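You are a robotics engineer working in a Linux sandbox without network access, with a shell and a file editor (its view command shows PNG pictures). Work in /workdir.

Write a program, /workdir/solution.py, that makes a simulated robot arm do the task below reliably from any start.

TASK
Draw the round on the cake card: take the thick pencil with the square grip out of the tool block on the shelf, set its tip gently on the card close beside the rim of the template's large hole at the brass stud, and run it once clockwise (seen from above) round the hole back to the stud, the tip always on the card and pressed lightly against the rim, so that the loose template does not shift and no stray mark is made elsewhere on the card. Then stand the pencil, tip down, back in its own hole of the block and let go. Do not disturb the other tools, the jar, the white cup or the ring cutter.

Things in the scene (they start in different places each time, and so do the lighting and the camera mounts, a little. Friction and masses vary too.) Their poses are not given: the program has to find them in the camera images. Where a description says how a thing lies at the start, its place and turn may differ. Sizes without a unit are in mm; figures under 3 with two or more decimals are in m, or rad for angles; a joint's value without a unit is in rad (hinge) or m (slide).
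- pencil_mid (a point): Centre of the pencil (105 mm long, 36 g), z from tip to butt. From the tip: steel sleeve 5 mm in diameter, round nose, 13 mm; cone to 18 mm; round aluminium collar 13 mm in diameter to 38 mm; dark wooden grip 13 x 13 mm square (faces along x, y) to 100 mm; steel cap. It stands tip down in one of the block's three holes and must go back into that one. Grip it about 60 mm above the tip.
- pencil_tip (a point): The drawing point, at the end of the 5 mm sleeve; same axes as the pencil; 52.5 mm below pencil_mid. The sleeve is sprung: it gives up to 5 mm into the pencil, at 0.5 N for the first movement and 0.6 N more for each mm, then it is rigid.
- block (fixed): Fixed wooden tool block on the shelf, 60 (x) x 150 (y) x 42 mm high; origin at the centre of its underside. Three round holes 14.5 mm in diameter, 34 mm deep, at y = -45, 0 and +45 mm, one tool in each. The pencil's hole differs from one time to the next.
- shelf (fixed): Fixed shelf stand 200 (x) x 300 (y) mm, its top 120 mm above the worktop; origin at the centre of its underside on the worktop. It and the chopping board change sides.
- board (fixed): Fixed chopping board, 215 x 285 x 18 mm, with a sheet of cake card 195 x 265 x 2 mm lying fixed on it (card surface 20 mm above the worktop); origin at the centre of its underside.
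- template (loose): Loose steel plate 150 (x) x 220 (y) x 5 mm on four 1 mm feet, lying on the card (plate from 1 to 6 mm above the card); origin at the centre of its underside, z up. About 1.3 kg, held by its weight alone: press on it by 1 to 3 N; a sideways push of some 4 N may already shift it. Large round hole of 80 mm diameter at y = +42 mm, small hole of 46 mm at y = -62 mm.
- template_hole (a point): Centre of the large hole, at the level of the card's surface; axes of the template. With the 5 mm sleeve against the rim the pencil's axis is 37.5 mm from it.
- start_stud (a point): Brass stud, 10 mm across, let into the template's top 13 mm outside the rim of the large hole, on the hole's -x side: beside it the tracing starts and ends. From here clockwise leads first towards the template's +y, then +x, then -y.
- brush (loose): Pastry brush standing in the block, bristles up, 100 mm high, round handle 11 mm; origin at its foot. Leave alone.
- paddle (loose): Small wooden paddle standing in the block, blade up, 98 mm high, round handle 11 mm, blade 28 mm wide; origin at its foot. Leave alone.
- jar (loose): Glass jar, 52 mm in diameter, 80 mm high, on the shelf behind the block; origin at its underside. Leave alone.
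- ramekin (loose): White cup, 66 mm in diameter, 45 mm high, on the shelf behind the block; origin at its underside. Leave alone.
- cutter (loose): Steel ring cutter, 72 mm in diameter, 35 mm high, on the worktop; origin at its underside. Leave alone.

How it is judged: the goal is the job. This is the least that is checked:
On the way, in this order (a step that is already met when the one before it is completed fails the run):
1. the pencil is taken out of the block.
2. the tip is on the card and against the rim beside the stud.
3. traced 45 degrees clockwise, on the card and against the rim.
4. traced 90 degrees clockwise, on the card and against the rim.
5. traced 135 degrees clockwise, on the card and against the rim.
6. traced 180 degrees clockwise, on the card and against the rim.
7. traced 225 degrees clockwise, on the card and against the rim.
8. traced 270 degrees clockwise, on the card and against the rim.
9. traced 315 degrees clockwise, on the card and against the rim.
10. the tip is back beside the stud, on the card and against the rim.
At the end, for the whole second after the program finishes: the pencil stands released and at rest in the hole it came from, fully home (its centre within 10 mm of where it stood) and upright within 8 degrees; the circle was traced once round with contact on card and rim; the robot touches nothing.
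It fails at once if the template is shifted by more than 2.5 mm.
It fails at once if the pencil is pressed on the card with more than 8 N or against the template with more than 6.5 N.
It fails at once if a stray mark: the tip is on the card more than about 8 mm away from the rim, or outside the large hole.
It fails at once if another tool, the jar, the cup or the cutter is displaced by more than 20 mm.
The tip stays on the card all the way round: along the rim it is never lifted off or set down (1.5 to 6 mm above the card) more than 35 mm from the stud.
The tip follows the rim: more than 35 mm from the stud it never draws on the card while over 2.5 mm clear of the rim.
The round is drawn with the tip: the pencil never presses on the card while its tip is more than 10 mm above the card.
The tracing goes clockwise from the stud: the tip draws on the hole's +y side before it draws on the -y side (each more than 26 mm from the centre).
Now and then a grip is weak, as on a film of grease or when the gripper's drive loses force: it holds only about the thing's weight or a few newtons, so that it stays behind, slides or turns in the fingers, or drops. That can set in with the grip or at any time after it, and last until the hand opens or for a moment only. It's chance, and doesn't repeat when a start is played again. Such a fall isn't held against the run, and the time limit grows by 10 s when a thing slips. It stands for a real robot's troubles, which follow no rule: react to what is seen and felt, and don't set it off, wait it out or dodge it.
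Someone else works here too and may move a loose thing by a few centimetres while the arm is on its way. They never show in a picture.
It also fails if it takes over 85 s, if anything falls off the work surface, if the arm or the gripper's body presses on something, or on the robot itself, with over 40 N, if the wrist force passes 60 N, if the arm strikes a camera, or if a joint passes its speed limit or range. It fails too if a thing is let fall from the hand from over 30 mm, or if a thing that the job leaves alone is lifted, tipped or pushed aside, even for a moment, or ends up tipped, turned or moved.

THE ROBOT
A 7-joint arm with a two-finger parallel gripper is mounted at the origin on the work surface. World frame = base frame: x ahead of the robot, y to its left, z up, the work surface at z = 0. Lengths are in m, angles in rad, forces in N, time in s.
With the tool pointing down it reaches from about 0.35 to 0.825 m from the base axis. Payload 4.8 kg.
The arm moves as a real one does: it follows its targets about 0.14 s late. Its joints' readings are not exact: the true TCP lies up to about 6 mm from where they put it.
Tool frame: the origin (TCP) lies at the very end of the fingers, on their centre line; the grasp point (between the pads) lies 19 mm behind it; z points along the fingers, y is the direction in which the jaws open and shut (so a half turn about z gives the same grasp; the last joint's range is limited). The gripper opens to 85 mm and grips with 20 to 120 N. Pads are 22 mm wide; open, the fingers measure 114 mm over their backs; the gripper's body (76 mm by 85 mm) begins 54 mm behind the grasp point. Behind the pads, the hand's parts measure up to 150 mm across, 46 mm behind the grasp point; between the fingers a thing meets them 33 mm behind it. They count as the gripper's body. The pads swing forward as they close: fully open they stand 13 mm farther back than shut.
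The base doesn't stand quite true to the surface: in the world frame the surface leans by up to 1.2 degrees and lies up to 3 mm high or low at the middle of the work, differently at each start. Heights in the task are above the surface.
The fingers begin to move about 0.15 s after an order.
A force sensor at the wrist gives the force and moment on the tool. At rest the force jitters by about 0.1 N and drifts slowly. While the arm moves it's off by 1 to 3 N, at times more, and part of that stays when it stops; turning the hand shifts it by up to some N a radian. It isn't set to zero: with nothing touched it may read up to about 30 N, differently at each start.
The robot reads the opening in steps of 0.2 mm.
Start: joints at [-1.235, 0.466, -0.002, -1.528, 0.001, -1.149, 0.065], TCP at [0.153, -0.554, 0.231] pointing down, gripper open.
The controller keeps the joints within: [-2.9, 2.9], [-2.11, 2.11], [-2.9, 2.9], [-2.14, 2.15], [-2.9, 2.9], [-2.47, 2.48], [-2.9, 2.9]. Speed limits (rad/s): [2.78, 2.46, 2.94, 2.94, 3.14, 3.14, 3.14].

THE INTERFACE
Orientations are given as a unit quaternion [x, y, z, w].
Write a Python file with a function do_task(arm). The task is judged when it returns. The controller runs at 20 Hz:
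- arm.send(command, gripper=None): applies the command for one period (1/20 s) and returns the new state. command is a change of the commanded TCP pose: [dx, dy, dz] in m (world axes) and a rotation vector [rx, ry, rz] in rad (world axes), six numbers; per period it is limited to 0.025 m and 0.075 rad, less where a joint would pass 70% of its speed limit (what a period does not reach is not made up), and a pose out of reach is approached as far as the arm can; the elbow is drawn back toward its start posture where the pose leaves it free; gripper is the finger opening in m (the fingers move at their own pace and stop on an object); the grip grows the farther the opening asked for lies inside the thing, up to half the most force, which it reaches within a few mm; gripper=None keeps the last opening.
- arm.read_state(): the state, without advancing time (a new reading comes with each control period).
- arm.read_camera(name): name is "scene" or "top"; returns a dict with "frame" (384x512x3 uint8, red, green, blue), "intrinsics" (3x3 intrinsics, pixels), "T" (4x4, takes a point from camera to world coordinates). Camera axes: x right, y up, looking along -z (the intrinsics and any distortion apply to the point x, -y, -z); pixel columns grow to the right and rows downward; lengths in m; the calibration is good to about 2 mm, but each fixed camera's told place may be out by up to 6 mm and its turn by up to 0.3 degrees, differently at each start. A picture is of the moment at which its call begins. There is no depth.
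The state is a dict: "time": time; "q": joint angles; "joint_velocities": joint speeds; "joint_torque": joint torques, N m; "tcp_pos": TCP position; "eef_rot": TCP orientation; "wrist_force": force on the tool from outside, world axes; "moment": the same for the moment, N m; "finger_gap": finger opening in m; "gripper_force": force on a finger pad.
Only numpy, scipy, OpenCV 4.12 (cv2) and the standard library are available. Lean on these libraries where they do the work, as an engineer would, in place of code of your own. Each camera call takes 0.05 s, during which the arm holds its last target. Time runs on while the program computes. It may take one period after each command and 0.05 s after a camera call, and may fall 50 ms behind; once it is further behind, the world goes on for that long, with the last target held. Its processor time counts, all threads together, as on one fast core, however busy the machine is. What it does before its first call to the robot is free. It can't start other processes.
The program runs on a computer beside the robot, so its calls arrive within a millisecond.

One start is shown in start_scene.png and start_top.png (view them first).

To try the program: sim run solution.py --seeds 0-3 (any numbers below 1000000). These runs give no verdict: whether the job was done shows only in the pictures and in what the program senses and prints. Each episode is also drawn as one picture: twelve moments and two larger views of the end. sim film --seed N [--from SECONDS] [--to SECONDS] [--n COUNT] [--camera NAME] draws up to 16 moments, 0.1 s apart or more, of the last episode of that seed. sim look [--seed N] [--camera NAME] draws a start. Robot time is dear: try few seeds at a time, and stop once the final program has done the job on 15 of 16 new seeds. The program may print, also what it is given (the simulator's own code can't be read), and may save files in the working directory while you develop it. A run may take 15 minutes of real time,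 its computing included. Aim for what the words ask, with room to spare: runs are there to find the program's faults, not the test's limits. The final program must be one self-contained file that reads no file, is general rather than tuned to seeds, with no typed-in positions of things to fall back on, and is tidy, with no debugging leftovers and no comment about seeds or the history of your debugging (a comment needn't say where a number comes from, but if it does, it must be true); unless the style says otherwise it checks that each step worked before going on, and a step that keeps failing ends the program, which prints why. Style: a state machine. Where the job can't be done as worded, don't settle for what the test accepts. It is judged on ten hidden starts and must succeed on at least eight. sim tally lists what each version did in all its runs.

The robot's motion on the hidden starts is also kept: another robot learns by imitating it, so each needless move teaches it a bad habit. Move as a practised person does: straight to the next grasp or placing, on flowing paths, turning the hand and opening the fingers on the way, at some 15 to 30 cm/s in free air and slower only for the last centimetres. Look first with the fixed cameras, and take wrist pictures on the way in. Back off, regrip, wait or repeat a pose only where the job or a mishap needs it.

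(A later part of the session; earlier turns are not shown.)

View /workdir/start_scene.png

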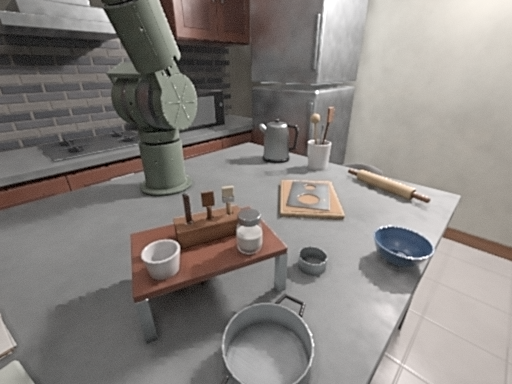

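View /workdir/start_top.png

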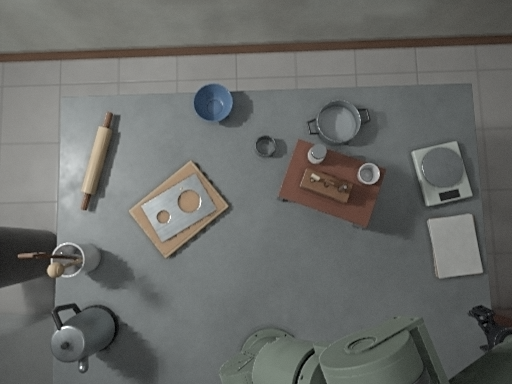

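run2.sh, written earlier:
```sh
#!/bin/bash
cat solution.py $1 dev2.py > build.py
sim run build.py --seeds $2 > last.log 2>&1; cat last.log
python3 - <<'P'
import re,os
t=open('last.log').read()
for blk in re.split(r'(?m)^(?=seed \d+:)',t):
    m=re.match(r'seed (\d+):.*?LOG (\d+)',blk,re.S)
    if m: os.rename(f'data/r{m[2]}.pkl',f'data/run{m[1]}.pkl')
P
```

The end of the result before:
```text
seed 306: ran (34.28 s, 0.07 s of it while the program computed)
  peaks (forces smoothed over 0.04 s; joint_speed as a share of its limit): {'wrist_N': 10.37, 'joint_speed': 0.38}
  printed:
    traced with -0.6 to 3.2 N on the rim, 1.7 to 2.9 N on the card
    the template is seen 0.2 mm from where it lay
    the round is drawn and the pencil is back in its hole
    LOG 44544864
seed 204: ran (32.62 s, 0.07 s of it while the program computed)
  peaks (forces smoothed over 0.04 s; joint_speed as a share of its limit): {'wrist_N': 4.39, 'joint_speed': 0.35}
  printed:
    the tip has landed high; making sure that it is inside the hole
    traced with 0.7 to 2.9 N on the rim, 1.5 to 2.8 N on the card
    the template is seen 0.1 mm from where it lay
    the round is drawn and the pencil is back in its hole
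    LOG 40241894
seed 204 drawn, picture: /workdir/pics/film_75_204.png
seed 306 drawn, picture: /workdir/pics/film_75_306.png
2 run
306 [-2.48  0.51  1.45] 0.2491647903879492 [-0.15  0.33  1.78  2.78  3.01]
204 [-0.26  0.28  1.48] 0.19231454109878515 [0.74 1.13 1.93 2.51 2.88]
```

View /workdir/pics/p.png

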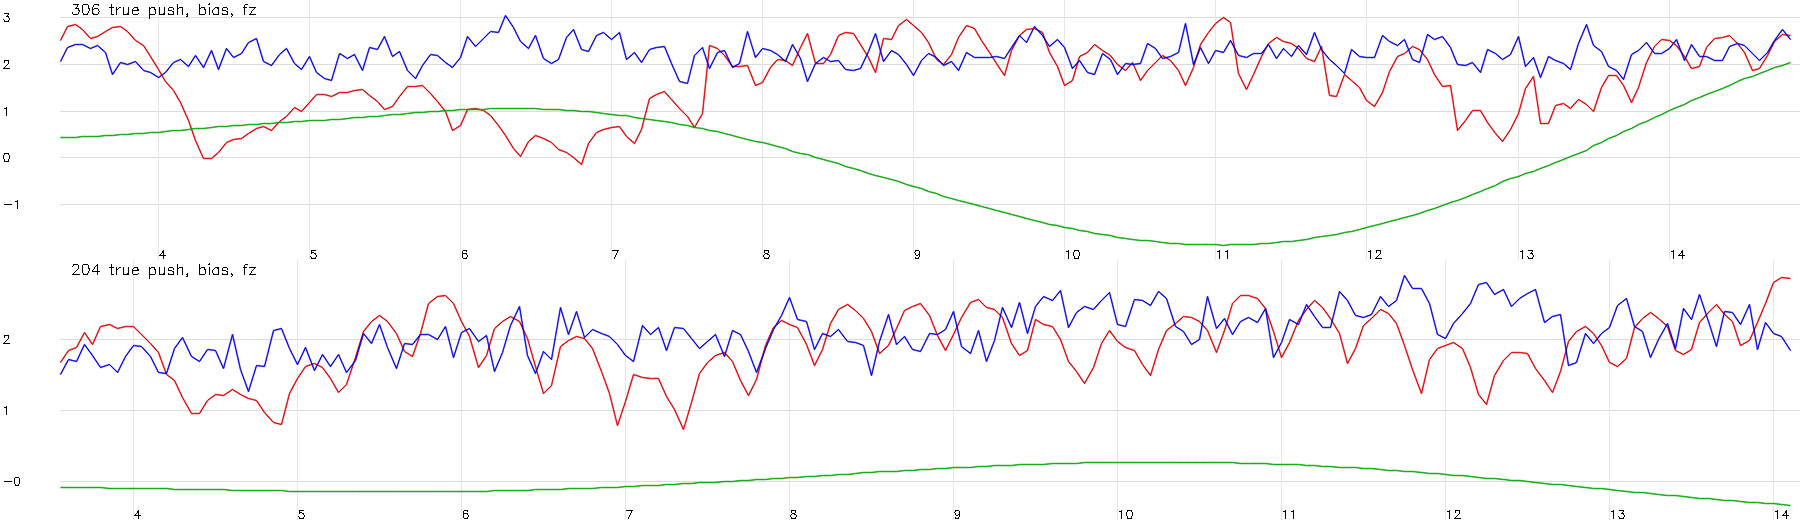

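```bash
cd /workdir && sed -i 's/RIM_FRICTION = 1.9, 5500.0/RIM_FRICTION = 2.0, 5500.0/; s/Tracker(\[0, 0, 1.3\]/Tracker([0, 0, 1.45]/; s/drag - self.drift.state\[2\], 0.5)/drag - self.drift.state[2], 0.7)/; s/RIM_FORCE + 0.9) \/ RIM/RIM_FORCE + 0.8) \/ RIM/' solution.py && md5sum solution.py && sim run solution.py --seeds 400-403
```

```text
d77d0fef2531c90bbfbae5cdd9e67456  solution.py
seed 400: ran (32.87 s, 0.07 s of it while the program computed)
  peaks (forces smoothed over 0.04 s; joint_speed as a share of its limit): {'wrist_N': 15.89, 'joint_speed': 0.38}
  printed:
    traced with 0.8 to 3.0 N on the rim, 1.0 to 3.0 N on the card
    the template is seen 0.4 mm from where it lay
    the round is drawn and the pencil is back in its hole
seed 401: ran (34.03 s, 0.07 s of it while the program computed)
  peaks (forces smoothed over 0.04 s; joint_speed as a share of its limit): {'wrist_N': 12.43, 'joint_speed': 0.27}
  printed:
    traced with -0.1 to 3.1 N on the rim, 1.3 to 2.6 N on the card
    the template is seen 0.1 mm from where it lay
    the round is drawn and the pencil is back in its hole
seed 402: ran (31.12 s, 0.07 s of it while the program computed)
  peaks (forces smoothed over 0.04 s; joint_speed as a share of its limit): {'wrist_N': 4.98, 'joint_speed': 0.26}
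  printed:
    traced with 0.9 to 3.3 N on the rim, 1.4 to 2.9 N on the card
    the template is seen 0.4 mm from where it lay
    the round is drawn and the pencil is back in its hole
seed 403: stopped at 85.00 s: out of time (85.0 s, 0.07 s of it while the program computed)
  peaks (forces smoothed over 0.04 s; joint_speed as a share of its limit): {'wrist_N': 16.0, 'joint_speed': 0.3}
  printed:
    trace: the stroke makes no headway; taking the pencil back for a new grip
    trace: the stroke makes no headway; taking the pencil back for a new grip
    the template has been moved
    the tip has landed high; making sure that it is inside the hole
    trace: the stroke makes no headway; taking the pencil back for a new grip
seed 400 drawn, picture: /workdir/pics/film_79_400.png
seed 401 drawn, picture: /workdir/pics/film_79_401.png
seed 402 drawn, picture: /workdir/pics/film_79_402.png
seed 403 drawn, picture: /workdir/pics/film_79_403.png
4 run
```

View /workdir/pics/film_79_403.png

```bash
cd /workdir && ./run2.sh f3.py 403; python3 tr2.py 403; cp pics/p.png pics/p0.png; python3 jq.py 403; python3 -c "
import cv2,numpy as np,pickle
from scipy.spatial.transform import Rotation as R
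cv2.imwrite('pics/p1.png',np.vstack([cv2.imread('pics/p0.png'),cv2.imread('pics/p.png')]))
S=[s for s in pickle.load(open('data/run403.pkl','rb'))['steps'] if s['tag'] in('touch_down','find_rim','trace')]
for s in S[::20]+S[-1:]: print(round(s['time'],1),s['q'].round(2),s['tcp_pos'].round(3),np.degrees(R.from_quat(s['eef_rot']).apply([0,0,1])[:2]).round(),np.degrees((R.from_quat(s['eef_rot'])*R.from_quat(S[0]['eef_rot']).inv()).as_rotvec()).round())"
```

View /workdir/pics/p1.png

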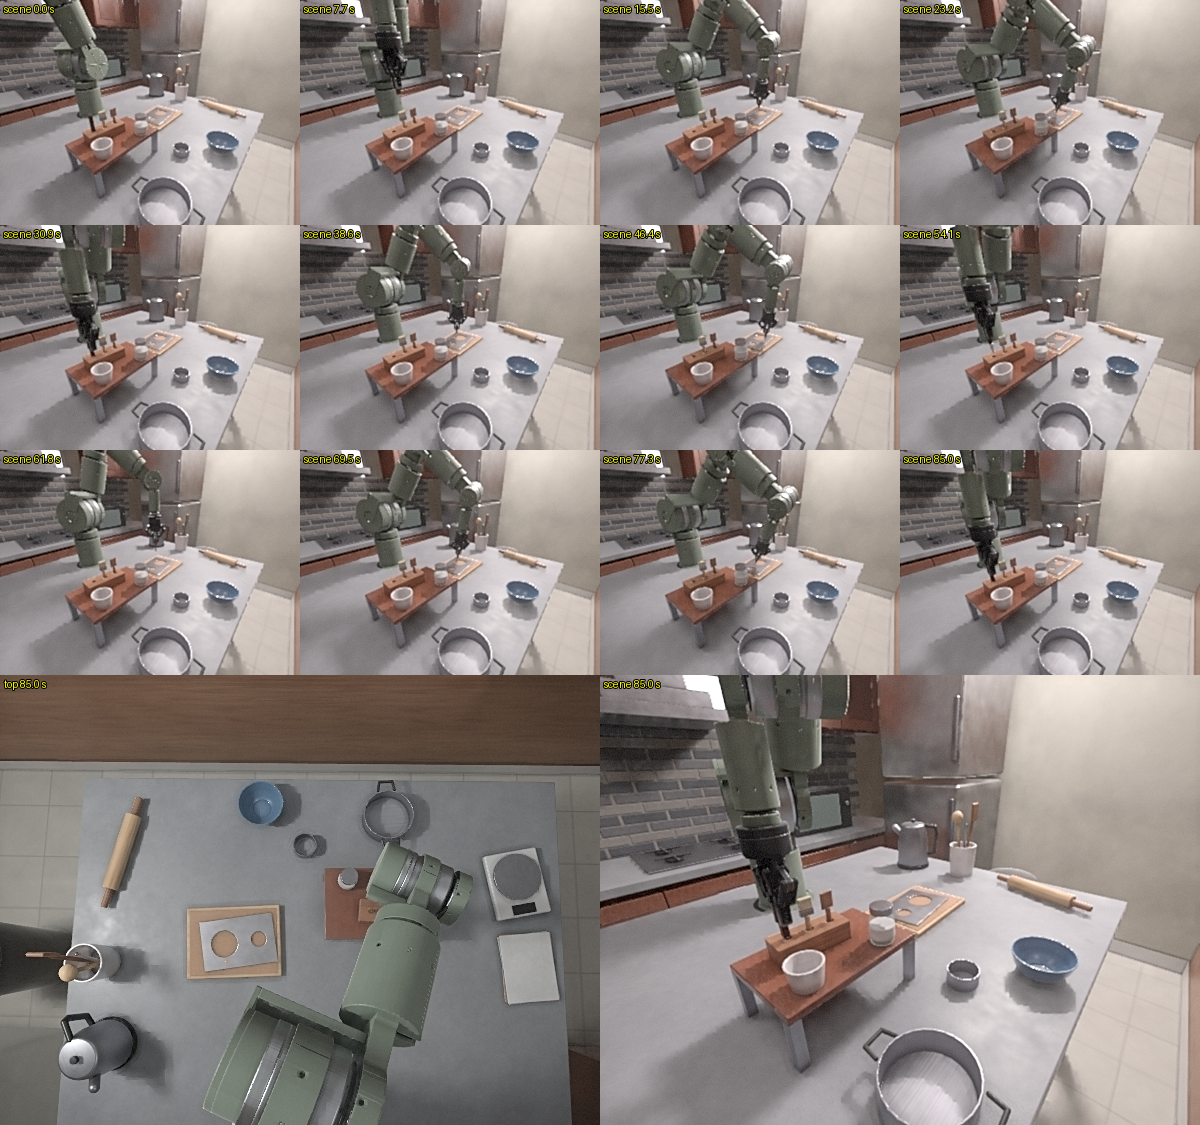

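```text
seed 403: ran (25.67 s, 0.07 s of it while the program computed)
  peaks (forces smoothed over 0.04 s; joint_speed as a share of its limit): {'wrist_N': 15.93, 'joint_speed': 0.3}
  printed:
    0.00 look [ 153.2 -553.7  230.6]
    0.00 reach [ 153.2 -553.7  230.6]
    3.48 grasp [ 513.9 -240.3  186.8]
    6.17 carry [ 509.  -240.   186.8]
    10.38 touch_down [390.5 266.6  92.9]
    12.12 find_rim [394.7 261.8  78.6]
    13.88 trace [397.3 257.9  76.8]
    trace: the stroke makes no headway; taking the pencil back for a new grip
    24.12 break_off [415.8 247.4  68.6]
    24.38 carry_back [415.2 249.5  68.5]
    giving up: stop
    LOG 43010815
seed 403 drawn, picture: /workdir/pics/film_80_403.png
1 run
403 [0.02 0.63 1.63 2.94 3.34] 0.7064195374253932
10.4 [ 0.66  0.43  0.1  -2.04 -0.2  -0.67  1.9 ] [0.39  0.267 0.094] [ 4. -3.] [0. 0. 0.]
11.4 [ 0.6   0.47  0.1  -1.97 -0.07 -0.72  1.66] [0.393 0.263 0.084] [-1. -1.] [2. 5. 4.]
12.4 [ 0.53  0.51  0.1  -1.92  0.04 -0.78  1.45] [0.395 0.262 0.078] [-6.  2.] [5. 9. 7.]
13.4 [ 0.47  0.53  0.11 -1.87  0.11 -0.84  1.29] [0.396 0.26  0.077] [-9.  4.] [ 7. 13. 11.]
14.4 [ 0.44  0.56  0.11 -1.83  0.16 -0.9   1.17] [0.398 0.26  0.076] [-12.   5.] [ 9. 15. 14.]
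15.4 [ 0.43  0.59  0.12 -1.78  0.19 -0.93  1.11] [0.402 0.275 0.076] [-13.   6.] [11. 17. 17.]
16.4 [ 0.42  0.63  0.13 -1.71  0.2  -0.97  1.1 ] [0.418 0.293 0.075] [-14.   7.] [12. 17. 17.]
17.4 [ 0.4   0.66  0.13 -1.64  0.2  -1.01  1.09] [0.441 0.298 0.075] [-15.   8.] [13. 18. 17.]
18.4 [ 0.36  0.69  0.14 -1.59  0.21 -1.03  1.07] [0.463 0.289 0.075] [-15.   9.] [14. 18. 16.]
19.4 [ 0.3   0.7   0.14 -1.58  0.21 -1.05  1.02] [0.476 0.267 0.075] [-15.  10.] [15. 18. 16.]
20.4 [ 0.25  0.71  0.15 -1.57  0.21 -1.09  0.98] [0.475 0.244 0.074] [-17.  10.] [15. 20. 16.]
21.4 [ 0.22  0.72  0.16 -1.57  0.21 -1.15  0.95] [0.463 0.227 0.073] [-20.  10.] [16. 23. 16.]
22.4 [ 0.2   0.74  0.17 -1.56  0.21 -1.21  0.94] [0.444 0.223 0.072] [-24.  10.] [16. 27. 16.]
23.4 [ 0.2   0.76  0.2  -1.56  0.22 -1.25  0.93] [0.425 0.232 0.07 ] [-27.  10.] [18. 31. 18.]
24.1 [ 0.2   0.77  0.21 -1.55  0.25 -1.26  0.93] [0.417 0.245 0.069] [-29.  11.] [19. 32. 18.]
```

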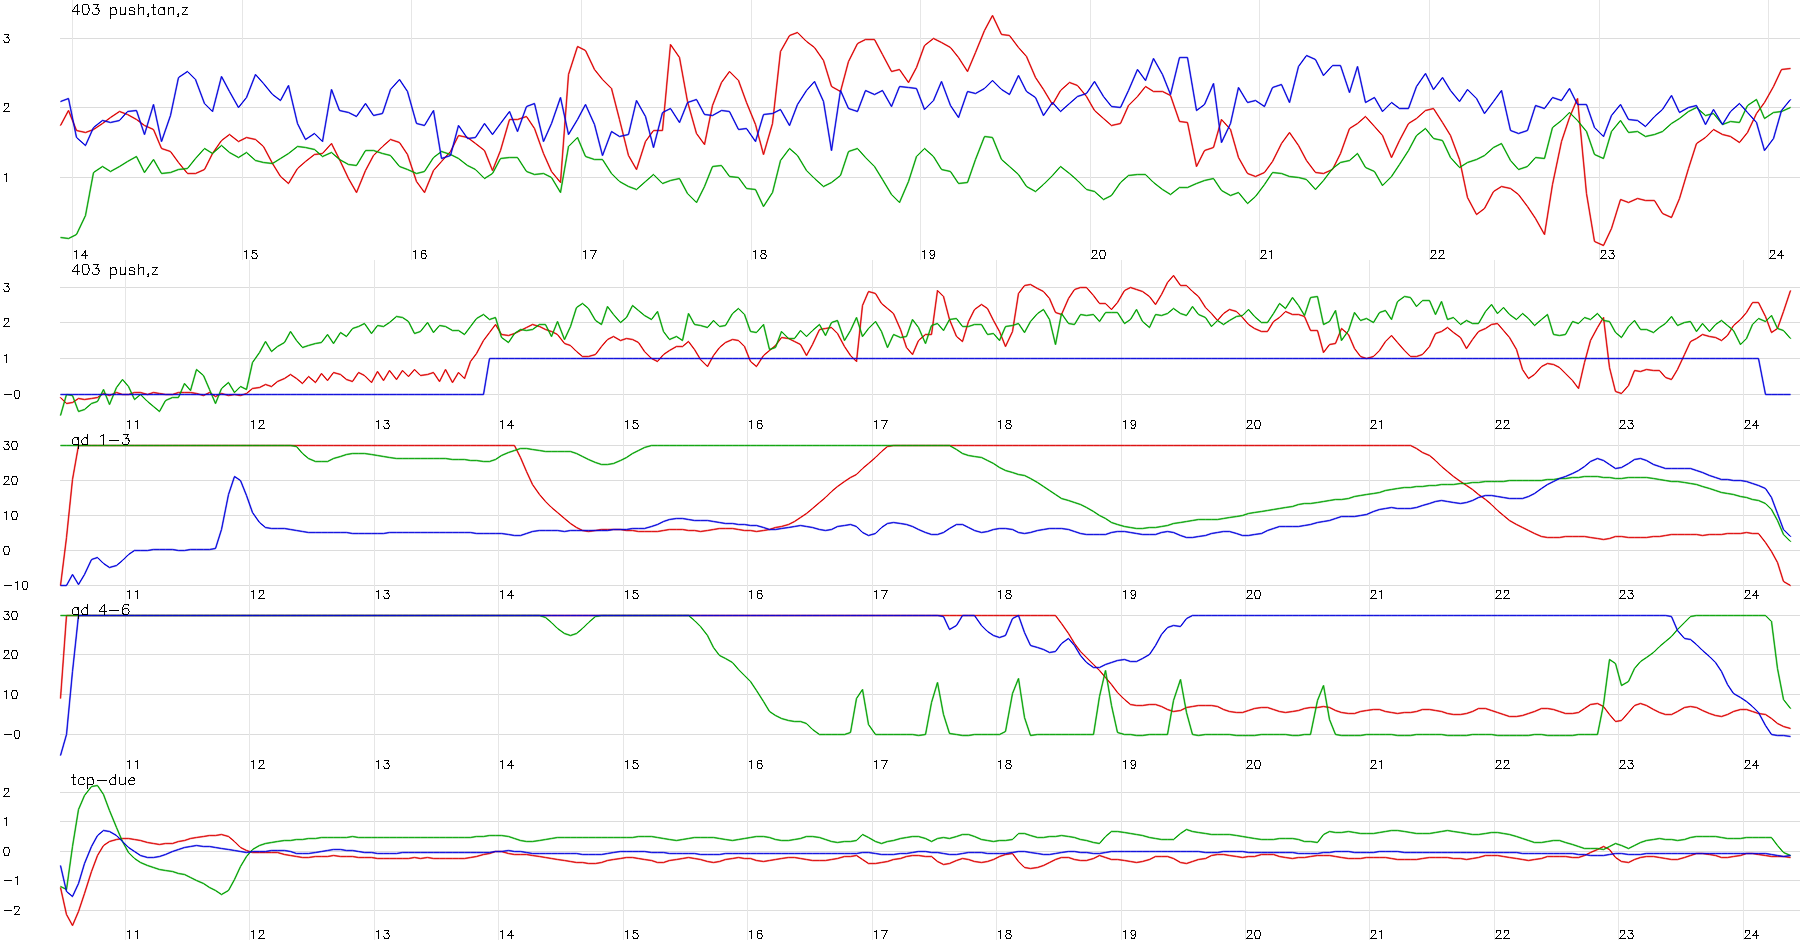

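```bash
cd /workdir && python3 - <<'E'
import pickle,numpy as np
exec(open('solution.py').read())
np.set_printoptions(precision=2,suppress=True,linewidth=200)
for n in (1,3,7,9,5,12,13,14,306,403,2,4,6,8,10,11,15,204):
    L=pickle.load(open(f'data/run{n}.pkl','rb')); S=L['steps']; q0=S[0]['q']; o=[]
    for tag in('carry','touch_down'):
        s=[s for s in S if s['tag']==tag][0]; f=np.linalg.svd(arm_jacobian(s['q'],s['tcp_pos']))[2][-1]; f*=np.sign(f[4]); y=hand_frame(s)[:,1]
        o.append('%s drift %4.0f bearing %5.2f r %.2f yaw %5.2f q %s'%(tag[:5],f@(ELBOW_PULL*(q0-s['q']))*1e3,np.arctan2(*s['tcp_pos'][1::-1]),np.linalg.norm(s['tcp_pos'][:2]),np.arctan2(y[1],y[0]),s['q'][[0,2,4,6]]))
    print(n,*o)
E
```

```text
1 carry drift   10 bearing -0.55 r 0.53 yaw  2.88 q [-0.44 -0.04  0.02  1.34] touch drift   93 bearing  0.58 r 0.65 yaw  2.88 q [ 0.65  0.09 -0.27  2.73]
3 carry drift   15 bearing -0.47 r 0.52 yaw  2.98 q [-0.37 -0.04  0.02  1.32] touch drift  115 bearing  0.72 r 0.55 yaw  2.97 q [ 0.85  0.04 -0.27  2.83]
7 carry drift   22 bearing -0.54 r 0.53 yaw  3.04 q [-0.46 -0.01  0.    1.2 ] touch drift  105 bearing  0.46 r 0.61 yaw  3.04 q [ 0.58  0.06 -0.33  2.54]
9 carry drift   10 bearing -0.52 r 0.52 yaw  2.72 q [-0.41 -0.05  0.02  1.53] touch drift   84 bearing  0.40 r 0.62 yaw  2.72 q [ 0.56  0.01 -0.3   2.78]
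5 carry drift   38 bearing -0.22 r 0.51 yaw -3.14 q [-0.15 -0.    0.    1.41] touch drift  127 bearing  0.67 r 0.52 yaw -2.47 q [ 0.77  0.05 -0.23  1.91]
12 carry drift   10 bearing -0.50 r 0.64 yaw -3.05 q [-0.48  0.07 -0.05  1.07] touch drift  109 bearing  0.59 r 0.58 yaw -2.56 q [ 0.67  0.06 -0.23  1.89]
13 carry drift   11 bearing -0.34 r 0.60 yaw  2.87 q [-0.3   0.03 -0.02  1.58] touch drift  108 bearing  0.38 r 0.52 yaw -2.77 q [ 0.51  0.01 -0.19  1.88]
14 carry drift   22 bearing -0.48 r 0.53 yaw -3.11 q [-0.39 -0.01  0.01  1.12] touch drift   88 bearing  0.35 r 0.59 yaw -2.80 q [ 0.45  0.03 -0.19  1.86]
306 carry drift   22 bearing -0.42 r 0.48 yaw  2.82 q [-0.29 -0.07  0.03  1.53] touch drift  122 bearing  0.66 r 0.61 yaw -2.49 q [ 0.69  0.12 -0.26  1.9 ]
403 carry drift   14 bearing -0.44 r 0.57 yaw  3.08 q [-0.38  0.01 -0.    1.26] touch drift  134 bearing  0.60 r 0.47 yaw -2.56 q [ 0.66  0.1  -0.2   1.9 ]
2 carry drift   36 bearing  0.35 r 0.63 yaw -2.89 q [ 0.34  0.11 -0.07  1.78] touch drift   28 bearing -0.22 r 0.51 yaw -2.88 q [ 0.09 -0.18 -0.09  1.33]
4 carry drift   34 bearing  0.30 r 0.63 yaw  2.96 q [ 0.29  0.1  -0.07  2.16] touch drift   17 bearing -0.38 r 0.53 yaw  2.96 q [-0.09 -0.17 -0.08  1.59]
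6 carry drift   44 bearing  0.45 r 0.70 yaw  3.06 q [ 0.39  0.2  -0.14  2.25] touch drift   17 bearing -0.40 r 0.51 yaw  3.07 q [-0.12 -0.18 -0.01  1.39]
8 carry drift   65 bearing  0.53 r 0.57 yaw  2.99 q [ 0.51  0.11 -0.06  2.36] touch drift  -43 bearing -0.45 r 0.45 yaw  2.67 q [-0.12 -0.24  0.07  1.66]
10 carry drift   52 bearing  0.55 r 0.69 yaw -3.11 q [ 0.49  0.2  -0.14  2.23] touch drift   -9 bearing -0.26 r 0.61 yaw  2.88 q [-0.1  -0.1   0.03  1.63]
11 carry drift   66 bearing  0.34 r 0.50 yaw  2.82 q [ 0.38  0.05 -0.02  2.33] touch drift  -44 bearing -0.55 r 0.47 yaw  2.58 q [-0.28 -0.22  0.12  1.57]
15 carry drift   68 bearing  0.48 r 0.55 yaw  3.10 q [ 0.48  0.1  -0.05  2.21] touch drift    4 bearing -0.15 r 0.51 yaw  2.99 q [ 0.14 -0.2   0.    1.71]
204 carry drift   68 bearing  0.33 r 0.49 yaw  2.77 q [ 0.37  0.05 -0.02  2.37] touch drift  -28 bearing -0.55 r 0.53 yaw  2.59 q [-0.29 -0.2   0.12  1.57]
```

```bash
cd /workdir && cat > qp6.py <<'E'
import os; os.environ['OMP_NUM_THREADS']='1'; os.environ['OPENBLAS_NUM_THREADS']='1'
import pickle,itertools
from multiprocessing import Pool
exec(open('solution.py').read())
from kin import fk
Rot=Rotation; H=heading
np.set_printoptions(precision=1,suppress=True,linewidth=220)
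q0=np.array([-1.235, 0.466, -0.002, -1.528, 0.001, -1.149, 0.065]); PULL=np.array([0,.666,.55,.56,.58,.468,0])
def tipJ(q):
    p,R,J=fk(q); d=R[:,2]*.059; J=J.copy(); J[:3]+=np.cross(J[3:].T,d).T; return p+d,R@np.diag([-1,-1,1]),J
def lay(n,flip=False):
    S=pickle.load(open(f'data/run{n}.pkl','rb'))['steps']; q=[s for s in S if s['tag']=='carry'][0]['q']
    T=np.array([s['tcp_pos']+hand_frame(s)[:,2]*.059 for s in S if s['tag']=='trace'][:240]); c=(T.max(0)+T.min(0))/2; c[2]=.02
    a=np.arctan2(*(T[0]-c)[1::-1])
    return q,c,a+np.pi*flip
def sim(l,ways,lean,dyaw=0,cap=.06,wr=.46,wy=.35):
    q,c,a0=l; ways=np.array(ways,float); sg=np.sign(ways); st=c+.0375*H(a0); th=np.arctan2(st[1],st[0]); rs=np.linalg.norm(st[:2])
    pitch=(np.clip(rs+.425*np.radians(lean[1]),wr,.65)-rs)/.425
    R=Rot.from_rotvec(turned([np.radians(lean[0]),pitch,0],th))*pointing_down(th+np.pi+dyaw)
    p0,R0,_=tipJ(q); R0=Rot.from_matrix(R0); end=c+.031*H(a0)+[0,0,.014]; high=at_height(p0,.25); e=at_height(end,.25)
    ro=Route([p0,high,high+limited(e-high,.2),end+.07*UP,end],[(0.03, 0.08), (0.1, 0.1), (0.1, 0.04)],first=(0.045, 0.07), last=(0.02, 0.035), end_speed=.01)
    w=(R*R0.inv()).as_rotvec(); n=int(ro.duration/.1); dt=ro.duration/n
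    for i in range(1,n+1):
        part=(i*dt-ro.free_from)/(ro.duration-ro.free_from); sh=smoothstep([(part-.4)/.52]*2+[part/.7])
        x,Rx,J=tipJ(q); B=np.linalg.pinv(J)
        q=q+B@np.r_[ro.at(i*dt)-x,(Rot.from_rotvec(w*sh)*R0*Rot.from_matrix(Rx.T)).as_rotvec()]+(np.eye(7)-B@J)@(PULL*(q0-q))*dt
    dt=.2;a=a0;t=0;W=[np.zeros(3)];tilt=[];bad=np.zeros(6);Q=[];sp=0;d0=None
    while a>a0-2*np.pi-.07:
        x,Rx,J=tipJ(q); n=np.linalg.svd(J)[2][-1]; n*=np.sign(n[4]); t+=dt; tilt.append(np.degrees(np.arccos(-Rx[2,2]))); Q.append(q)
        if t<1.7: v=np.array([0,0,-.008])+H(a)*.0028
        elif t<3.3: v=H(a)*.002
        else: sp=min(.024,sp+.025*dt,.007+.04*(a0-a)); v=sp*H(a-np.pi/2); a-=sp/.0375*dt
        dr=n@(PULL*(q0-q)); d0=d0 or dr
        B=np.linalg.pinv(J); base=B[:,:3]@v+n*dr
        A=np.block([[ways[:,None]*B[:6,3:],-np.diag(abs(ways))],[np.diag([1,1,wy]),np.zeros((3,6))]]); b=np.r_[abs(ways)*CREEP-ways*base[:6],0,0,0]
        om=lsq_linear(A,b,([-.12,-.12,-cap]+[0]*6,[.12,.12,cap]+[np.inf]*6),method='bvls').x[:3]
        qd=base+B[:,3:]@om; q=q+qd*dt; W.append(W[-1]+om*dt); bad+=(qd[:6]*sg<.003)*dt*(t>2.5)
    W=np.degrees(Rot.from_euler('z',-th).apply(W)); Q=np.array(Q)
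    return np.r_[d0*1e3,tilt[0],max(tilt),W[-1],bad,Q[:,3].min()*10,Q[:,6].max()*10]
def job(a): return sim(*a)
LEFT=(1,3,7,9,5,12,13,14,306,403); RIGHT=(2,4,6,8,10,11,15,204)
def table(P,LS,C):
    for c in C:
        r=np.array(P.map(job,[(l,*c) for l in LS]))
        print(str(c).ljust(62),'drift %4.0f tilt0 %2.0f tilt %2.0f/%2.0f'%(r[:,0].mean(),r[:,1].max(),r[:,2].mean(),r[:,2].max()),'sweep',r[:,3:6].mean(0).round(),'bad',r[:,6:12].mean(0),'q4 %.1f q7 %.1f'%(r[:,12].min(),r[:,13].max()))
if __name__=='__main__':
    LS=[lay(n) for n in LEFT]; LW=[-30,30,10,30,3,-30]
    with Pool(4) as P:
        for n,r in zip(LEFT,P.map(job,[(l,LW,(-4.5,-8.5)) for l in LS])): print(n,r)
        LS+=[lay(n,True) for n in LEFT[1::2]]
        table(P,LS,[(LW,(r,-8.5),dy,cap) for r in(-4.5,-10) for dy in(0,-.4,-.8) for cap in(.06,.02)])
E
python3 qp6.py
```

```text
1 [-32.5   9.6  10.7  15.4  15.4 -26.5   0.    0.    0.    0.    9.6   0.  -15.6  52. ]
3 [ 31.8   9.6   9.7   9.1  17.4  -8.6   0.    0.    0.    0.    1.4   0.  -18.9  48.9]
7 [-49.6   9.6  12.7  17.3  16.4 -27.7   0.    0.    0.    0.    9.4   0.  -16.6  51.7]
9 [-49.8   9.6  12.6  17.2  16.4 -27.8   0.    0.    0.    0.    9.6   0.  -16.5  51.8]
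5 [ -1.4   9.6   9.9   9.2  17.2 -22.3   0.    0.    0.    0.    6.4   0.  -19.2  50.9]
12 [-53.2   9.6  12.9  16.4  17.6 -29.5   0.    0.    0.    0.   10.    0.  -17.4  51.9]
13 [-56.8   9.6  13.8  16.6  18.2 -31.7   0.    0.    0.    0.    8.8   0.  -19.   51.5]
14 [-75.    9.6  15.4  18.8  18.5 -26.3   0.    0.    0.    0.   10.2   0.  -17.1  51.4]
306 [  4.9   9.6   9.6   9.3  16.8 -16.6   0.    0.    0.    0.    6.4   0.  -17.1  50.4]
403 [  5.    4.6  16.2   7.9  16.3 -19.2   0.    0.    0.    0.    2.    0.  -19.4  49.9]
([-30, 30, 10, 30, 3, -30], (-4.5, -8.5), 0, 0.06)             drift  -36 tilt0 10 tilt 12/16 sweep [ 14.  17. -27.] bad [0.  0.  0.  0.  7.7 0. ] q4 -19.4 q7 52.9
([-30, 30, 10, 30, 3, -30], (-4.5, -8.5), 0, 0.02)             drift  -36 tilt0 10 tilt 14/19 sweep [ 15.  17. -11.] bad [0.  0.  0.  0.  7.9 0. ] q4 -19.4 q7 49.9
([-30, 30, 10, 30, 3, -30], (-4.5, -8.5), -0.4, 0.06)          drift  -20 tilt0 10 tilt 15/26 sweep [ 17.  17. -21.] bad [0.  0.  0.  0.  7.5 0. ] q4 -19.3 q7 56.6
([-30, 30, 10, 30, 3, -30], (-4.5, -8.5), -0.4, 0.02)          drift  -20 tilt0 10 tilt 17/29 sweep [19. 17. -8.] bad [0.  0.  0.  0.  7.6 0. ] q4 -19.3 q7 53.6
([-30, 30, 10, 30, 3, -30], (-4.5, -8.5), -0.8, 0.06)          drift  102 tilt0 10 tilt 23/43 sweep [26. 14.  8.] bad [0.  0.  0.1 0.  4.7 0. ] q4 -20.7 q7 60.5
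([-30, 30, 10, 30, 3, -30], (-4.5, -8.5), -0.8, 0.02)          drift  102 tilt0 10 tilt 25/45 sweep [28. 14.  2.] bad [0.  0.  0.1 0.  5.1 0. ] q4 -20.7 q7 57.4
([-30, 30, 10, 30, 3, -30], (-10, -8.5), 0, 0.06)              drift  -31 tilt0 13 tilt 14/17 sweep [ 11.  16. -34.] bad [0. 0. 0. 0. 7. 0.] q4 -19.4 q7 54.6
([-30, 30, 10, 30, 3, -30], (-10, -8.5), 0, 0.02)              drift  -31 tilt0 13 tilt 14/17 sweep [ 12.  19. -14.] bad [0.  0.  0.  0.  7.5 0. ] q4 -19.4 q7 51.4
([-30, 30, 10, 30, 3, -30], (-10, -8.5), -0.4, 0.06)           drift  -15 tilt0 13 tilt 15/21 sweep [ 14.  17. -28.] bad [0.  0.  0.  0.  7.1 0. ] q4 -19.3 q7 58.6
([-30, 30, 10, 30, 3, -30], (-10, -8.5), -0.4, 0.02)           drift  -15 tilt0 13 tilt 15/23 sweep [ 16.  19. -12.] bad [0.  0.  0.  0.  7.3 0. ] q4 -19.3 q7 55.1
([-30, 30, 10, 30, 3, -30], (-10, -8.5), -0.8, 0.06)           drift  112 tilt0 13 tilt 20/38 sweep [24. 18.  3.] bad [0.  0.  0.1 0.  4.1 0. ] q4 -20.7 q7 62.6
([-30, 30, 10, 30, 3, -30], (-10, -8.5), -0.8, 0.02)           drift  112 tilt0 13 tilt 21/39 sweep [25. 20. -1.] bad [0.  0.  0.1 0.  5.  0. ] q4 -20.7 q7 58.9
```

```bash
cd /workdir && sed -i 's/pointing_down(th+np.pi+dyaw)/pointing_down(th+dyaw)/' qp6.py && python3 qp6.py
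```

```text
1 [ 94.8   9.6  14.1  15.9  14.9  19.5   0.    0.    0.    0.    3.    0.  -16.4  18.5]
3 [135.1   9.6  17.1  18.6  14.4  25.6   0.    0.    0.    0.    0.2   0.  -19.6  19. ]
7 [ 90.8   9.6  12.7  14.1  15.9  14.3   0.    0.    0.    0.    2.    0.  -17.4  18.4]
9 [ 91.7   9.6  13.   14.4  15.7  16.    0.    0.    0.    0.    2.    0.  -17.4  18.4]
5 [121.8   9.6  14.9  15.9  15.3  22.5   0.    0.    0.    0.    0.    0.  -20.   18.8]
12 [ 99.2   9.6  13.4  14.6  15.8  18.4   0.    0.    0.    0.    2.    0.  -18.3  18.6]
13 [105.6   9.6  13.3  14.   16.3  17.2   0.    0.    0.    0.    0.    0.  -20.   18.5]
14 [ 78.6   9.6  11.8  12.7  16.9  12.4   0.    0.    0.    0.    2.2   0.  -18.   18.3]
306 [111.7   9.6  15.3  16.9  14.8  22.5   0.    0.    0.    0.    2.    0.  -17.8  18.7]
403 [131.2   4.6  28.5  28.7  17.   15.6   0.    0.    0.    0.    3.    0.  -20.2  18.6]
([-30, 30, 10, 30, 3, -30], (-4.5, -8.5), 0, 0.06)             drift  101 tilt0 10 tilt 15/28 sweep [16. 15. 17.] bad [0.  0.  0.  0.  1.9 0. ] q4 -20.2 q7 19.0
([-30, 30, 10, 30, 3, -30], (-4.5, -8.5), 0, 0.02)             drift  101 tilt0 10 tilt 17/30 sweep [19. 15.  6.] bad [0.  0.  0.  0.  3.4 0. ] q4 -20.2 q7 19.0
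([-30, 30, 10, 30, 3, -30], (-4.5, -8.5), -0.4, 0.06)          drift   86 tilt0 10 tilt 13/26 sweep [15. 16. 12.] bad [0.  0.  0.  0.  2.1 0. ] q4 -20.2 q7 22.8
([-30, 30, 10, 30, 3, -30], (-4.5, -8.5), -0.4, 0.02)          drift   86 tilt0 10 tilt 15/28 sweep [17. 15.  4.] bad [0.  0.  0.  0.  3.5 0. ] q4 -20.2 q7 22.8
([-30, 30, 10, 30, 3, -30], (-4.5, -8.5), -0.8, 0.06)          drift   71 tilt0 10 tilt 12/23 sweep [13. 16.  6.] bad [0.  0.  0.  0.  2.4 0. ] q4 -20.1 q7 26.7
([-30, 30, 10, 30, 3, -30], (-4.5, -8.5), -0.8, 0.02)          drift   71 tilt0 10 tilt 13/25 sweep [15. 16.  2.] bad [0.  0.  0.  0.  3.6 0. ] q4 -20.1 q7 26.7
([-30, 30, 10, 30, 3, -30], (-10, -8.5), 0, 0.06)              drift  112 tilt0 13 tilt 14/26 sweep [15. 19.  9.] bad [0.  0.  0.  0.  1.1 0. ] q4 -20.3 q7 20.9
([-30, 30, 10, 30, 3, -30], (-10, -8.5), 0, 0.02)              drift  112 tilt0 13 tilt 14/28 sweep [17. 19.  0.] bad [0.  0.  0.  0.  2.8 0. ] q4 -20.3 q7 20.9
([-30, 30, 10, 30, 3, -30], (-10, -8.5), -0.4, 0.06)           drift   97 tilt0 13 tilt 14/24 sweep [13. 19.  4.] bad [0.  0.  0.  0.  1.3 0. ] q4 -20.2 q7 24.8
([-30, 30, 10, 30, 3, -30], (-10, -8.5), -0.4, 0.02)           drift   97 tilt0 13 tilt 14/25 sweep [15. 19. -1.] bad [0.  0.  0.  0.  2.9 0. ] q4 -20.2 q7 24.8
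([-30, 30, 10, 30, 3, -30], (-10, -8.5), -0.8, 0.06)           drift   81 tilt0 13 tilt 14/21 sweep [12. 18. -2.] bad [0.  0.  0.  0.  1.5 0. ] q4 -20.1 q7 28.6
([-30, 30, 10, 30, 3, -30], (-10, -8.5), -0.8, 0.02)           drift   81 tilt0 13 tilt 14/23 sweep [13. 18. -2.] bad [0.  0.  0.  0.  3.2 0. ] q4 -20.1 q7 28.6
```

```bash
cd /workdir && cat > qp7.py <<'E'
exec(open('qp6.py').read().split("if __name__")[0])
LS=[lay(n) for n in (403,3,13,1,7)]+[lay(n,True) for n in (403,5,9)]
C=[]
for s1,s3,s5 in itertools.product((-1,1),repeat=3):
    for r in (-8,0,8):
        C.append(([30*s1,30,10*s3,30,6*s5,-30],(r,-8.5),0,.06))
with Pool(4) as P: table(P,LS,C)
E
python3 qp7.py
```

```text
([-30, 30, -10, 30, -6, -30], (-8, -8.5), 0, 0.06)             drift  114 tilt0 12 tilt 17/30 sweep [ 2. 24.  5.] bad [3.3 0.  7.1 0.  7.6 0. ] q4 -20.3 q7 20.2
([-30, 30, -10, 30, -6, -30], (0, -8.5), 0, 0.06)              drift   97 tilt0  9 tilt 17/29 sweep [ 4. 23. -1.] bad [3.1 0.  7.1 0.  7.1 0. ] q4 -20.1 q7 17.3
([-30, 30, -10, 30, -6, -30], (8, -8.5), 0, 0.06)              drift   80 tilt0 12 tilt 24/32 sweep [  6.  25. -12.] bad [2.8 0.  7.3 0.  6.6 0. ] q4 -19.8 q7 18.2
([-30, 30, -10, 30, 6, -30], (-8, -8.5), 0, 0.06)              drift  114 tilt0 12 tilt 12/14 sweep [ 10.  13. -29.] bad [1.8 0.  7.4 0.  3.7 0. ] q4 -20.3 q7 21.8
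([-30, 30, -10, 30, 6, -30], (0, -8.5), 0, 0.06)               drift   97 tilt0  9 tilt 13/18 sweep [ 12.  15. -27.] bad [0.6 0.  7.7 0.  3.9 0. ] q4 -20.1 q7 20.1
([-30, 30, -10, 30, 6, -30], (8, -8.5), 0, 0.06)               drift   80 tilt0 12 tilt 23/26 sweep [ 16.  17. -26.] bad [0.2 0.  8.4 0.  4.6 0. ] q4 -19.8 q7 18.7
([-30, 30, 10, 30, -6, -30], (-8, -8.5), 0, 0.06)              drift  114 tilt0 12 tilt 37/51 sweep [ 6. 50. 23.] bad [0.  0.1 0.3 0.1 5.9 0.1] q4 -20.3 q7 20.2
([-30, 30, 10, 30, -6, -30], (0, -8.5), 0, 0.06)               drift   97 tilt0  9 tilt 33/46 sweep [14. 40. 31.] bad [0.  0.  0.1 0.  5.6 0. ] q4 -20.1 q7 17.3
([-30, 30, 10, 30, -6, -30], (8, -8.5), 0, 0.06)               drift   80 tilt0 12 tilt 35/45 sweep [20. 27. 34.] bad [0.  0.  0.  0.  4.4 0. ] q4 -19.8 q7 15.4
([-30, 30, 10, 30, 6, -30], (-8, -8.5), 0, 0.06)               drift  114 tilt0 12 tilt 14/27 sweep [17. 18. 12.] bad [0. 0. 0. 0. 0. 0.] q4 -20.3 q7 20.2
([-30, 30, 10, 30, 6, -30], (0, -8.5), 0, 0.06)                drift   97 tilt0  9 tilt 22/33 sweep [20. 11. 22.] bad [0. 0. 0. 0. 0. 0.] q4 -20.1 q7 17.3
([-30, 30, 10, 30, 6, -30], (8, -8.5), 0, 0.06)                drift   80 tilt0 12 tilt 32/41 sweep [23.  3. 22.] bad [0.  0.  0.  0.  0.4 0. ] q4 -19.8 q7 15.4
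([30, 30, -10, 30, -6, -30], (-8, -8.5), 0, 0.06)              drift  114 tilt0 12 tilt 39/44 sweep [-31.  -3.  -6.] bad [0.  0.  0.3 0.  0.8 0. ] q4 -20.3 q7 25.6
([30, 30, -10, 30, -6, -30], (0, -8.5), 0, 0.06)               drift   97 tilt0  9 tilt 23/25 sweep [-23.   3. -17.] bad [0. 0. 0. 0. 0. 0.] q4 -20.1 q7 24.1
([30, 30, -10, 30, -6, -30], (8, -8.5), 0, 0.06)               drift   80 tilt0 12 tilt 12/16 sweep [-17.  11. -21.] bad [0. 0. 0. 0. 0. 0.] q4 -19.8 q7 21.5
([30, 30, -10, 30, 6, -30], (-8, -8.5), 0, 0.06)               drift  114 tilt0 12 tilt 22/25 sweep [-13.   1. -33.] bad [0.  0.  3.7 0.  7.8 0. ] q4 -20.3 q7 26.4
([30, 30, -10, 30, 6, -30], (0, -8.5), 0, 0.06)                drift   97 tilt0  9 tilt 11/15 sweep [-10.   8. -32.] bad [0.  0.  3.9 0.  8.  0. ] q4 -20.1 q7 24.2
([30, 30, -10, 30, 6, -30], (8, -8.5), 0, 0.06)                drift   80 tilt0 12 tilt 12/12 sweep [ -7.  14. -31.] bad [0.  0.  3.9 0.  8.5 0. ] q4 -19.8 q7 22.8
([30, 30, 10, 30, -6, -30], (-8, -8.5), 0, 0.06)               drift  114 tilt0 12 tilt 49/64 sweep [-26.  49.  35.] bad [0.  0.  4.4 0.  2.9 0. ] q4 -20.3 q7 20.2
([30, 30, 10, 30, -6, -30], (0, -8.5), 0, 0.06)                drift   97 tilt0  9 tilt 34/47 sweep [-13.  40.  38.] bad [0.  0.  3.5 0.  0.4 0. ] q4 -20.1 q7 17.3
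([30, 30, 10, 30, -6, -30], (8, -8.5), 0, 0.06)                drift   80 tilt0 12 tilt 27/38 sweep [-6. 31. 37.] bad [0.  0.  2.8 0.  0.  0. ] q4 -19.8 q7 15.4
([30, 30, 10, 30, 6, -30], (-8, -8.5), 0, 0.06)                drift  114 tilt0 12 tilt 32/45 sweep [-22.  24. -14.] bad [3.  0.  6.3 0.  6.5 0. ] q4 -20.3 q7 23.4
([30, 30, 10, 30, 6, -30], (0, -8.5), 0, 0.06)                 drift   97 tilt0  9 tilt 23/36 sweep [-14.  26. -12.] bad [3.1 0.  6.5 0.  7.  0. ] q4 -20.1 q7 22.5
([30, 30, 10, 30, 6, -30], (8, -8.5), 0, 0.06)                 drift   80 tilt0 12 tilt 16/25 sweep [-5. 20.  2.] bad [3.5 0.  6.8 0.  7.1 0. ] q4 -19.8 q7 19.8
```

```bash
cd /workdir && cat > qp7.py <<'E'
exec(open('qp6.py').read().split("if __name__")[0])
import sys
PULL*=float(sys.argv[1])
LS=[lay(n,f) for n in LEFT for f in (0,1)]; RS=[lay(n,f) for n in RIGHT for f in (0,1)]
N=[30,30,-10,30,-10,-30]
with Pool(4) as P:
    table(P,LS,[(N,l,dy,.06) for l in((7,-6),(9,-6),(8,-8.5),(11,-7)) for dy in (0,-.3)]); print()
    table(P,RS,[([-30,30,10,30,-10,-30],(-1.5,-9.5)),([-30,30,10,30,6,-30],(-4.5,-8.5)),(N,(9,-6))])
    if sys.argv[1]=='1':
      for n,r in zip(np.repeat(LEFT,2),P.map(job,[(l,N,(9,-6)) for l in LS])): print(n,r)
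      for n,r in zip(np.repeat(RIGHT,2),P.map(job,[(l,[-30,30,10,30,-10,-30],(-1.5,-9.5)) for l in RS])): print(n,r)
E
python3 qp7.py 1; python3 qp7.py 1.2
```

```text
([30, 30, -10, 30, -10, -30], (7, -6), 0, 0.06)                drift   73 tilt0 13 tilt 11/17 sweep [-19.   9. -19.] bad [0. 0. 0. 0. 0. 0.] q4 -19.9 q7 22.1
([30, 30, -10, 30, -10, -30], (7, -6), -0.3, 0.06)             drift   63 tilt0 13 tilt 11/17 sweep [-18.  10. -21.] bad [0. 0. 0. 0. 0. 0.] q4 -19.8 q7 25.4
([30, 30, -10, 30, -10, -30], (9, -6), 0, 0.06)                drift   70 tilt0 14 tilt 11/15 sweep [-18.  11. -18.] bad [0. 0. 0. 0. 0. 0.] q4 -19.8 q7 21.5
([30, 30, -10, 30, -10, -30], (9, -6), -0.3, 0.06)             drift   59 tilt0 14 tilt 11/15 sweep [-17.  11. -19.] bad [0. 0. 0. 0. 0. 0.] q4 -19.7 q7 24.7
([30, 30, -10, 30, -10, -30], (8, -8.5), 0, 0.06)              drift   74 tilt0 14 tilt 12/16 sweep [-17.  11. -21.] bad [0. 0. 0. 0. 0. 0.] q4 -19.8 q7 21.8
([30, 30, -10, 30, -10, -30], (8, -8.5), -0.3, 0.06)           drift   63 tilt0 14 tilt 12/16 sweep [-17.  11. -21.] bad [0. 0. 0. 0. 0. 0.] q4 -19.8 q7 25.0
([30, 30, -10, 30, -10, -30], (11, -7), 0, 0.06)               drift   67 tilt0 16 tilt 13/16 sweep [-16.  13. -17.] bad [0. 0. 0. 0. 0. 0.] q4 -19.7 q7 20.7
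([30, 30, -10, 30, -10, -30], (11, -7), -0.3, 0.06)            drift   57 tilt0 16 tilt 13/16 sweep [-16.  13. -18.] bad [0. 0. 0. 0. 0. 0.] q4 -19.6 q7 23.9

([-30, 30, 10, 30, -10, -30], (-1.5, -9.5))                    drift  -21 tilt0 10 tilt 13/23 sweep [ 3. 21.  3.] bad [0.  0.  0.  0.  0.5 0. ] q4 -19.5 q7 17.5
([-30, 30, 10, 30, 6, -30], (-4.5, -8.5))                      drift  -18 tilt0 10 tilt 12/22 sweep [ 11.  17. -30.] bad [0.  0.  0.  0.  0.5 0. ] q4 -19.5 q7 21.2
([30, 30, -10, 30, -10, -30], (9, -6))                         drift  -39 tilt0 11 tilt 17/32 sweep [-27.  10. -41.] bad [0.  0.  0.4 0.  0.  0. ] q4 -19.0 q7 29.2
1 [ 69.5  10.8  10.8 -18.   10.7 -19.3   0.    0.    0.    0.    0.    0.  -15.6  21.1]
1 [ 63.2  14.2  14.2 -17.1  10.5 -19.6   0.    0.    0.    0.    0.    0.  -14.9  21.1]
3 [ 93.9  10.8  10.9 -18.1  11.6 -20.3   0.    0.    0.    0.    0.    0.  -18.7  21. ]
3 [ 79.6  10.8  10.8 -17.2  10.7 -12.1   0.    0.    0.    0.    0.    0.  -17.3  19.6]
7 [ 64.7  10.8  10.8 -17.4  11.2 -21.    0.    0.    0.    0.    0.    0.  -16.7  21.2]
7 [ 53.   10.8  10.8 -17.9  10.  -15.9   0.    0.    0.    0.    0.    0.  -14.9  20.5]
9 [ 67.5  10.8  10.8 -17.5  11.1 -20.1   0.    0.    0.    0.    0.    0.  -16.6  21.1]
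9 [ 57.9  10.8  10.8 -18.2   9.8 -15.7   0.    0.    0.    0.    0.    0.  -14.8  20.6]
5 [ 84.5  10.8  10.8 -17.2  12.2 -20.7   0.    0.    0.    0.    0.    0.  -19.2  20.9]
5 [ 71.2  10.8  10.8 -16.8  11.  -14.8   0.    0.    0.    0.    0.    0.  -17.7  19.9]
12 [ 69.5  10.8  10.8 -17.1  11.6 -19.1   0.    0.    0.    0.    0.    0.  -17.5  20.8]
12 [ 58.1  10.8  10.8 -18.   10.  -18.1   0.    0.    0.    0.    0.    0.  -15.8  20.9]
13 [ 74.1  10.8  10.8 -16.9  12.3 -22.6   0.    0.    0.    0.    0.    0.  -19.2  21.2]
13 [ 61.9  10.8  10.8 -15.9  11.7 -14.6   0.    0.    0.    0.    0.    0.  -18.1  19.7]
14 [ 54.2  10.8  10.8 -16.1  12.  -19.8   0.    0.    0.    0.    0.    0.  -17.3  20.8]
14 [ 45.4  10.8  10.8 -17.7   9.9 -21.3   0.    0.    0.    0.    0.    0.  -15.5  21.5]
306 [ 81.4  10.8  11.1 -18.2  11.  -18.3   0.    0.    0.    0.    0.    0.  -17.   20.8]
306 [ 71.3  10.8  10.8 -18.6   9.6 -14.    0.    0.    0.    0.    0.    0.  -15.1  20.3]
403 [ 93.3   9.1  15.5 -20.4  11.9 -16.2   0.    0.    0.    0.    0.    0.  -19.8  20.5]
403 [ 82.6  10.8  10.8 -16.3  11.5 -15.5   0.    0.    0.    0.    0.    0.  -19.3  19.8]
2 [-14.6   6.8  13.4   3.5  20.7   3.2   0.    0.    0.    0.    1.2   0.  -19.3  16.9]
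2 [-16.8   9.6  10.8   3.5  20.3   2.1   0.    0.    0.    0.    0.    0.  -18.3  17.2]
4 [ -7.    9.6  10.1   2.8  20.4   5.6   0.    0.    0.    0.    0.8   0.  -19.1  16.6]
4 [-10.9   9.6  10.8   4.   20.2   2.8   0.    0.    0.    0.    0.    0.  -17.6  17. ]
6 [-10.7   7.5  12.    3.   20.2   4.7   0.    0.    0.    0.    0.8   0.  -19.3  16.8]
6 [ -8.9   9.6  11.1   4.   20.5   3.1   0.    0.    0.    0.    0.    0.  -18.2  16.8]
8 [-45.8   2.9  23.5   4.3  21.9   4.1   0.    0.    0.    0.    1.2   0.  -19.1  17. ]
8 [-27.4   7.7  13.5   3.3  21.    2.1   0.    0.    0.    0.    0.4   0.  -19.5  16.9]
10 [-11.7   9.6  10.    3.6  20.1   4.    0.    0.    0.    0.    0.    0.  -17.2  17. ]
10 [-15.8   9.6  10.1   4.3  19.5   3.1   0.    0.    0.    0.    0.    0.  -15.5  17.5]
11 [-44.4   1.7  20.8   4.   22.1   1.4   0.    0.    0.    0.    1.6   0.  -19.1  17.4]
11 [-33.5   9.6  10.7   2.6  20.3   0.1   0.    0.    0.    0.    0.    0.  -19.3  17.5]
15 [ -4.5   8.1  11.8   2.7  20.7   8.7   0.    0.    0.    0.    0.8   0.  -19.3  16.4]
15 [ -4.5   9.6  11.2   4.   20.6   4.    0.    0.    0.    0.    0.    0.  -18.1  16.7]
204 [-29.9   9.6  11.1   3.1  20.5  -0.1   0.    0.    0.    0.    0.    0.  -19.2  17.1]
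204 [-46.7   1.9  18.7   3.   20.8   2.2   0.    0.    0.    0.    1.    0.  -19.1  17.2]
([30, 30, -10, 30, -10, -30], (7, -6), 0, 0.06)                drift   74 tilt0 13 tilt 12/18 sweep [-19.   9. -22.] bad [0. 0. 0. 0. 0. 0.] q4 -19.8 q7 22.6
([30, 30, -10, 30, -10, -30], (7, -6), -0.3, 0.06)             drift   63 tilt0 13 tilt 12/17 sweep [-19.  10. -23.] bad [0. 0. 0. 0. 0. 0.] q4 -19.8 q7 25.8
([30, 30, -10, 30, -10, -30], (9, -6), 0, 0.06)                drift   70 tilt0 14 tilt 11/16 sweep [-18.  11. -20.] bad [0. 0. 0. 0. 0. 0.] q4 -19.7 q7 22.0
([30, 30, -10, 30, -10, -30], (9, -6), -0.3, 0.06)             drift   59 tilt0 14 tilt 11/16 sweep [-18.  11. -21.] bad [0. 0. 0. 0. 0. 0.] q4 -19.7 q7 25.1
([30, 30, -10, 30, -10, -30], (8, -8.5), 0, 0.06)              drift   75 tilt0 14 tilt 12/17 sweep [-18.  11. -22.] bad [0. 0. 0. 0. 0. 0.] q4 -19.8 q7 22.4
([30, 30, -10, 30, -10, -30], (8, -8.5), -0.3, 0.06)           drift   64 tilt0 14 tilt 12/17 sweep [-17.  11. -23.] bad [0. 0. 0. 0. 0. 0.] q4 -19.7 q7 25.4
([30, 30, -10, 30, -10, -30], (11, -7), 0, 0.06)               drift   68 tilt0 16 tilt 13/16 sweep [-17.  13. -19.] bad [0. 0. 0. 0. 0. 0.] q4 -19.6 q7 21.2
([30, 30, -10, 30, -10, -30], (11, -7), -0.3, 0.06)            drift   57 tilt0 16 tilt 13/16 sweep [-17.  13. -20.] bad [0. 0. 0. 0. 0. 0.] q4 -19.6 q7 24.3

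([-30, 30, 10, 30, -10, -30], (-1.5, -9.5))                    drift  -23 tilt0 10 tilt 13/24 sweep [ 4. 21.  3.] bad [0.  0.  0.  0.  0.6 0. ] q4 -19.5 q7 17.5
([-30, 30, 10, 30, 6, -30], (-4.5, -8.5))                      drift  -20 tilt0 10 tilt 13/22 sweep [ 11.  17. -30.] bad [0.  0.  0.  0.  0.5 0. ] q4 -19.5 q7 21.2
([30, 30, -10, 30, -10, -30], (9, -6))                         drift  -43 tilt0 11 tilt 18/33 sweep [-27.  10. -41.] bad [0.  0.  0.4 0.  0.  0. ] q4 -19.0 q7 29.3
```

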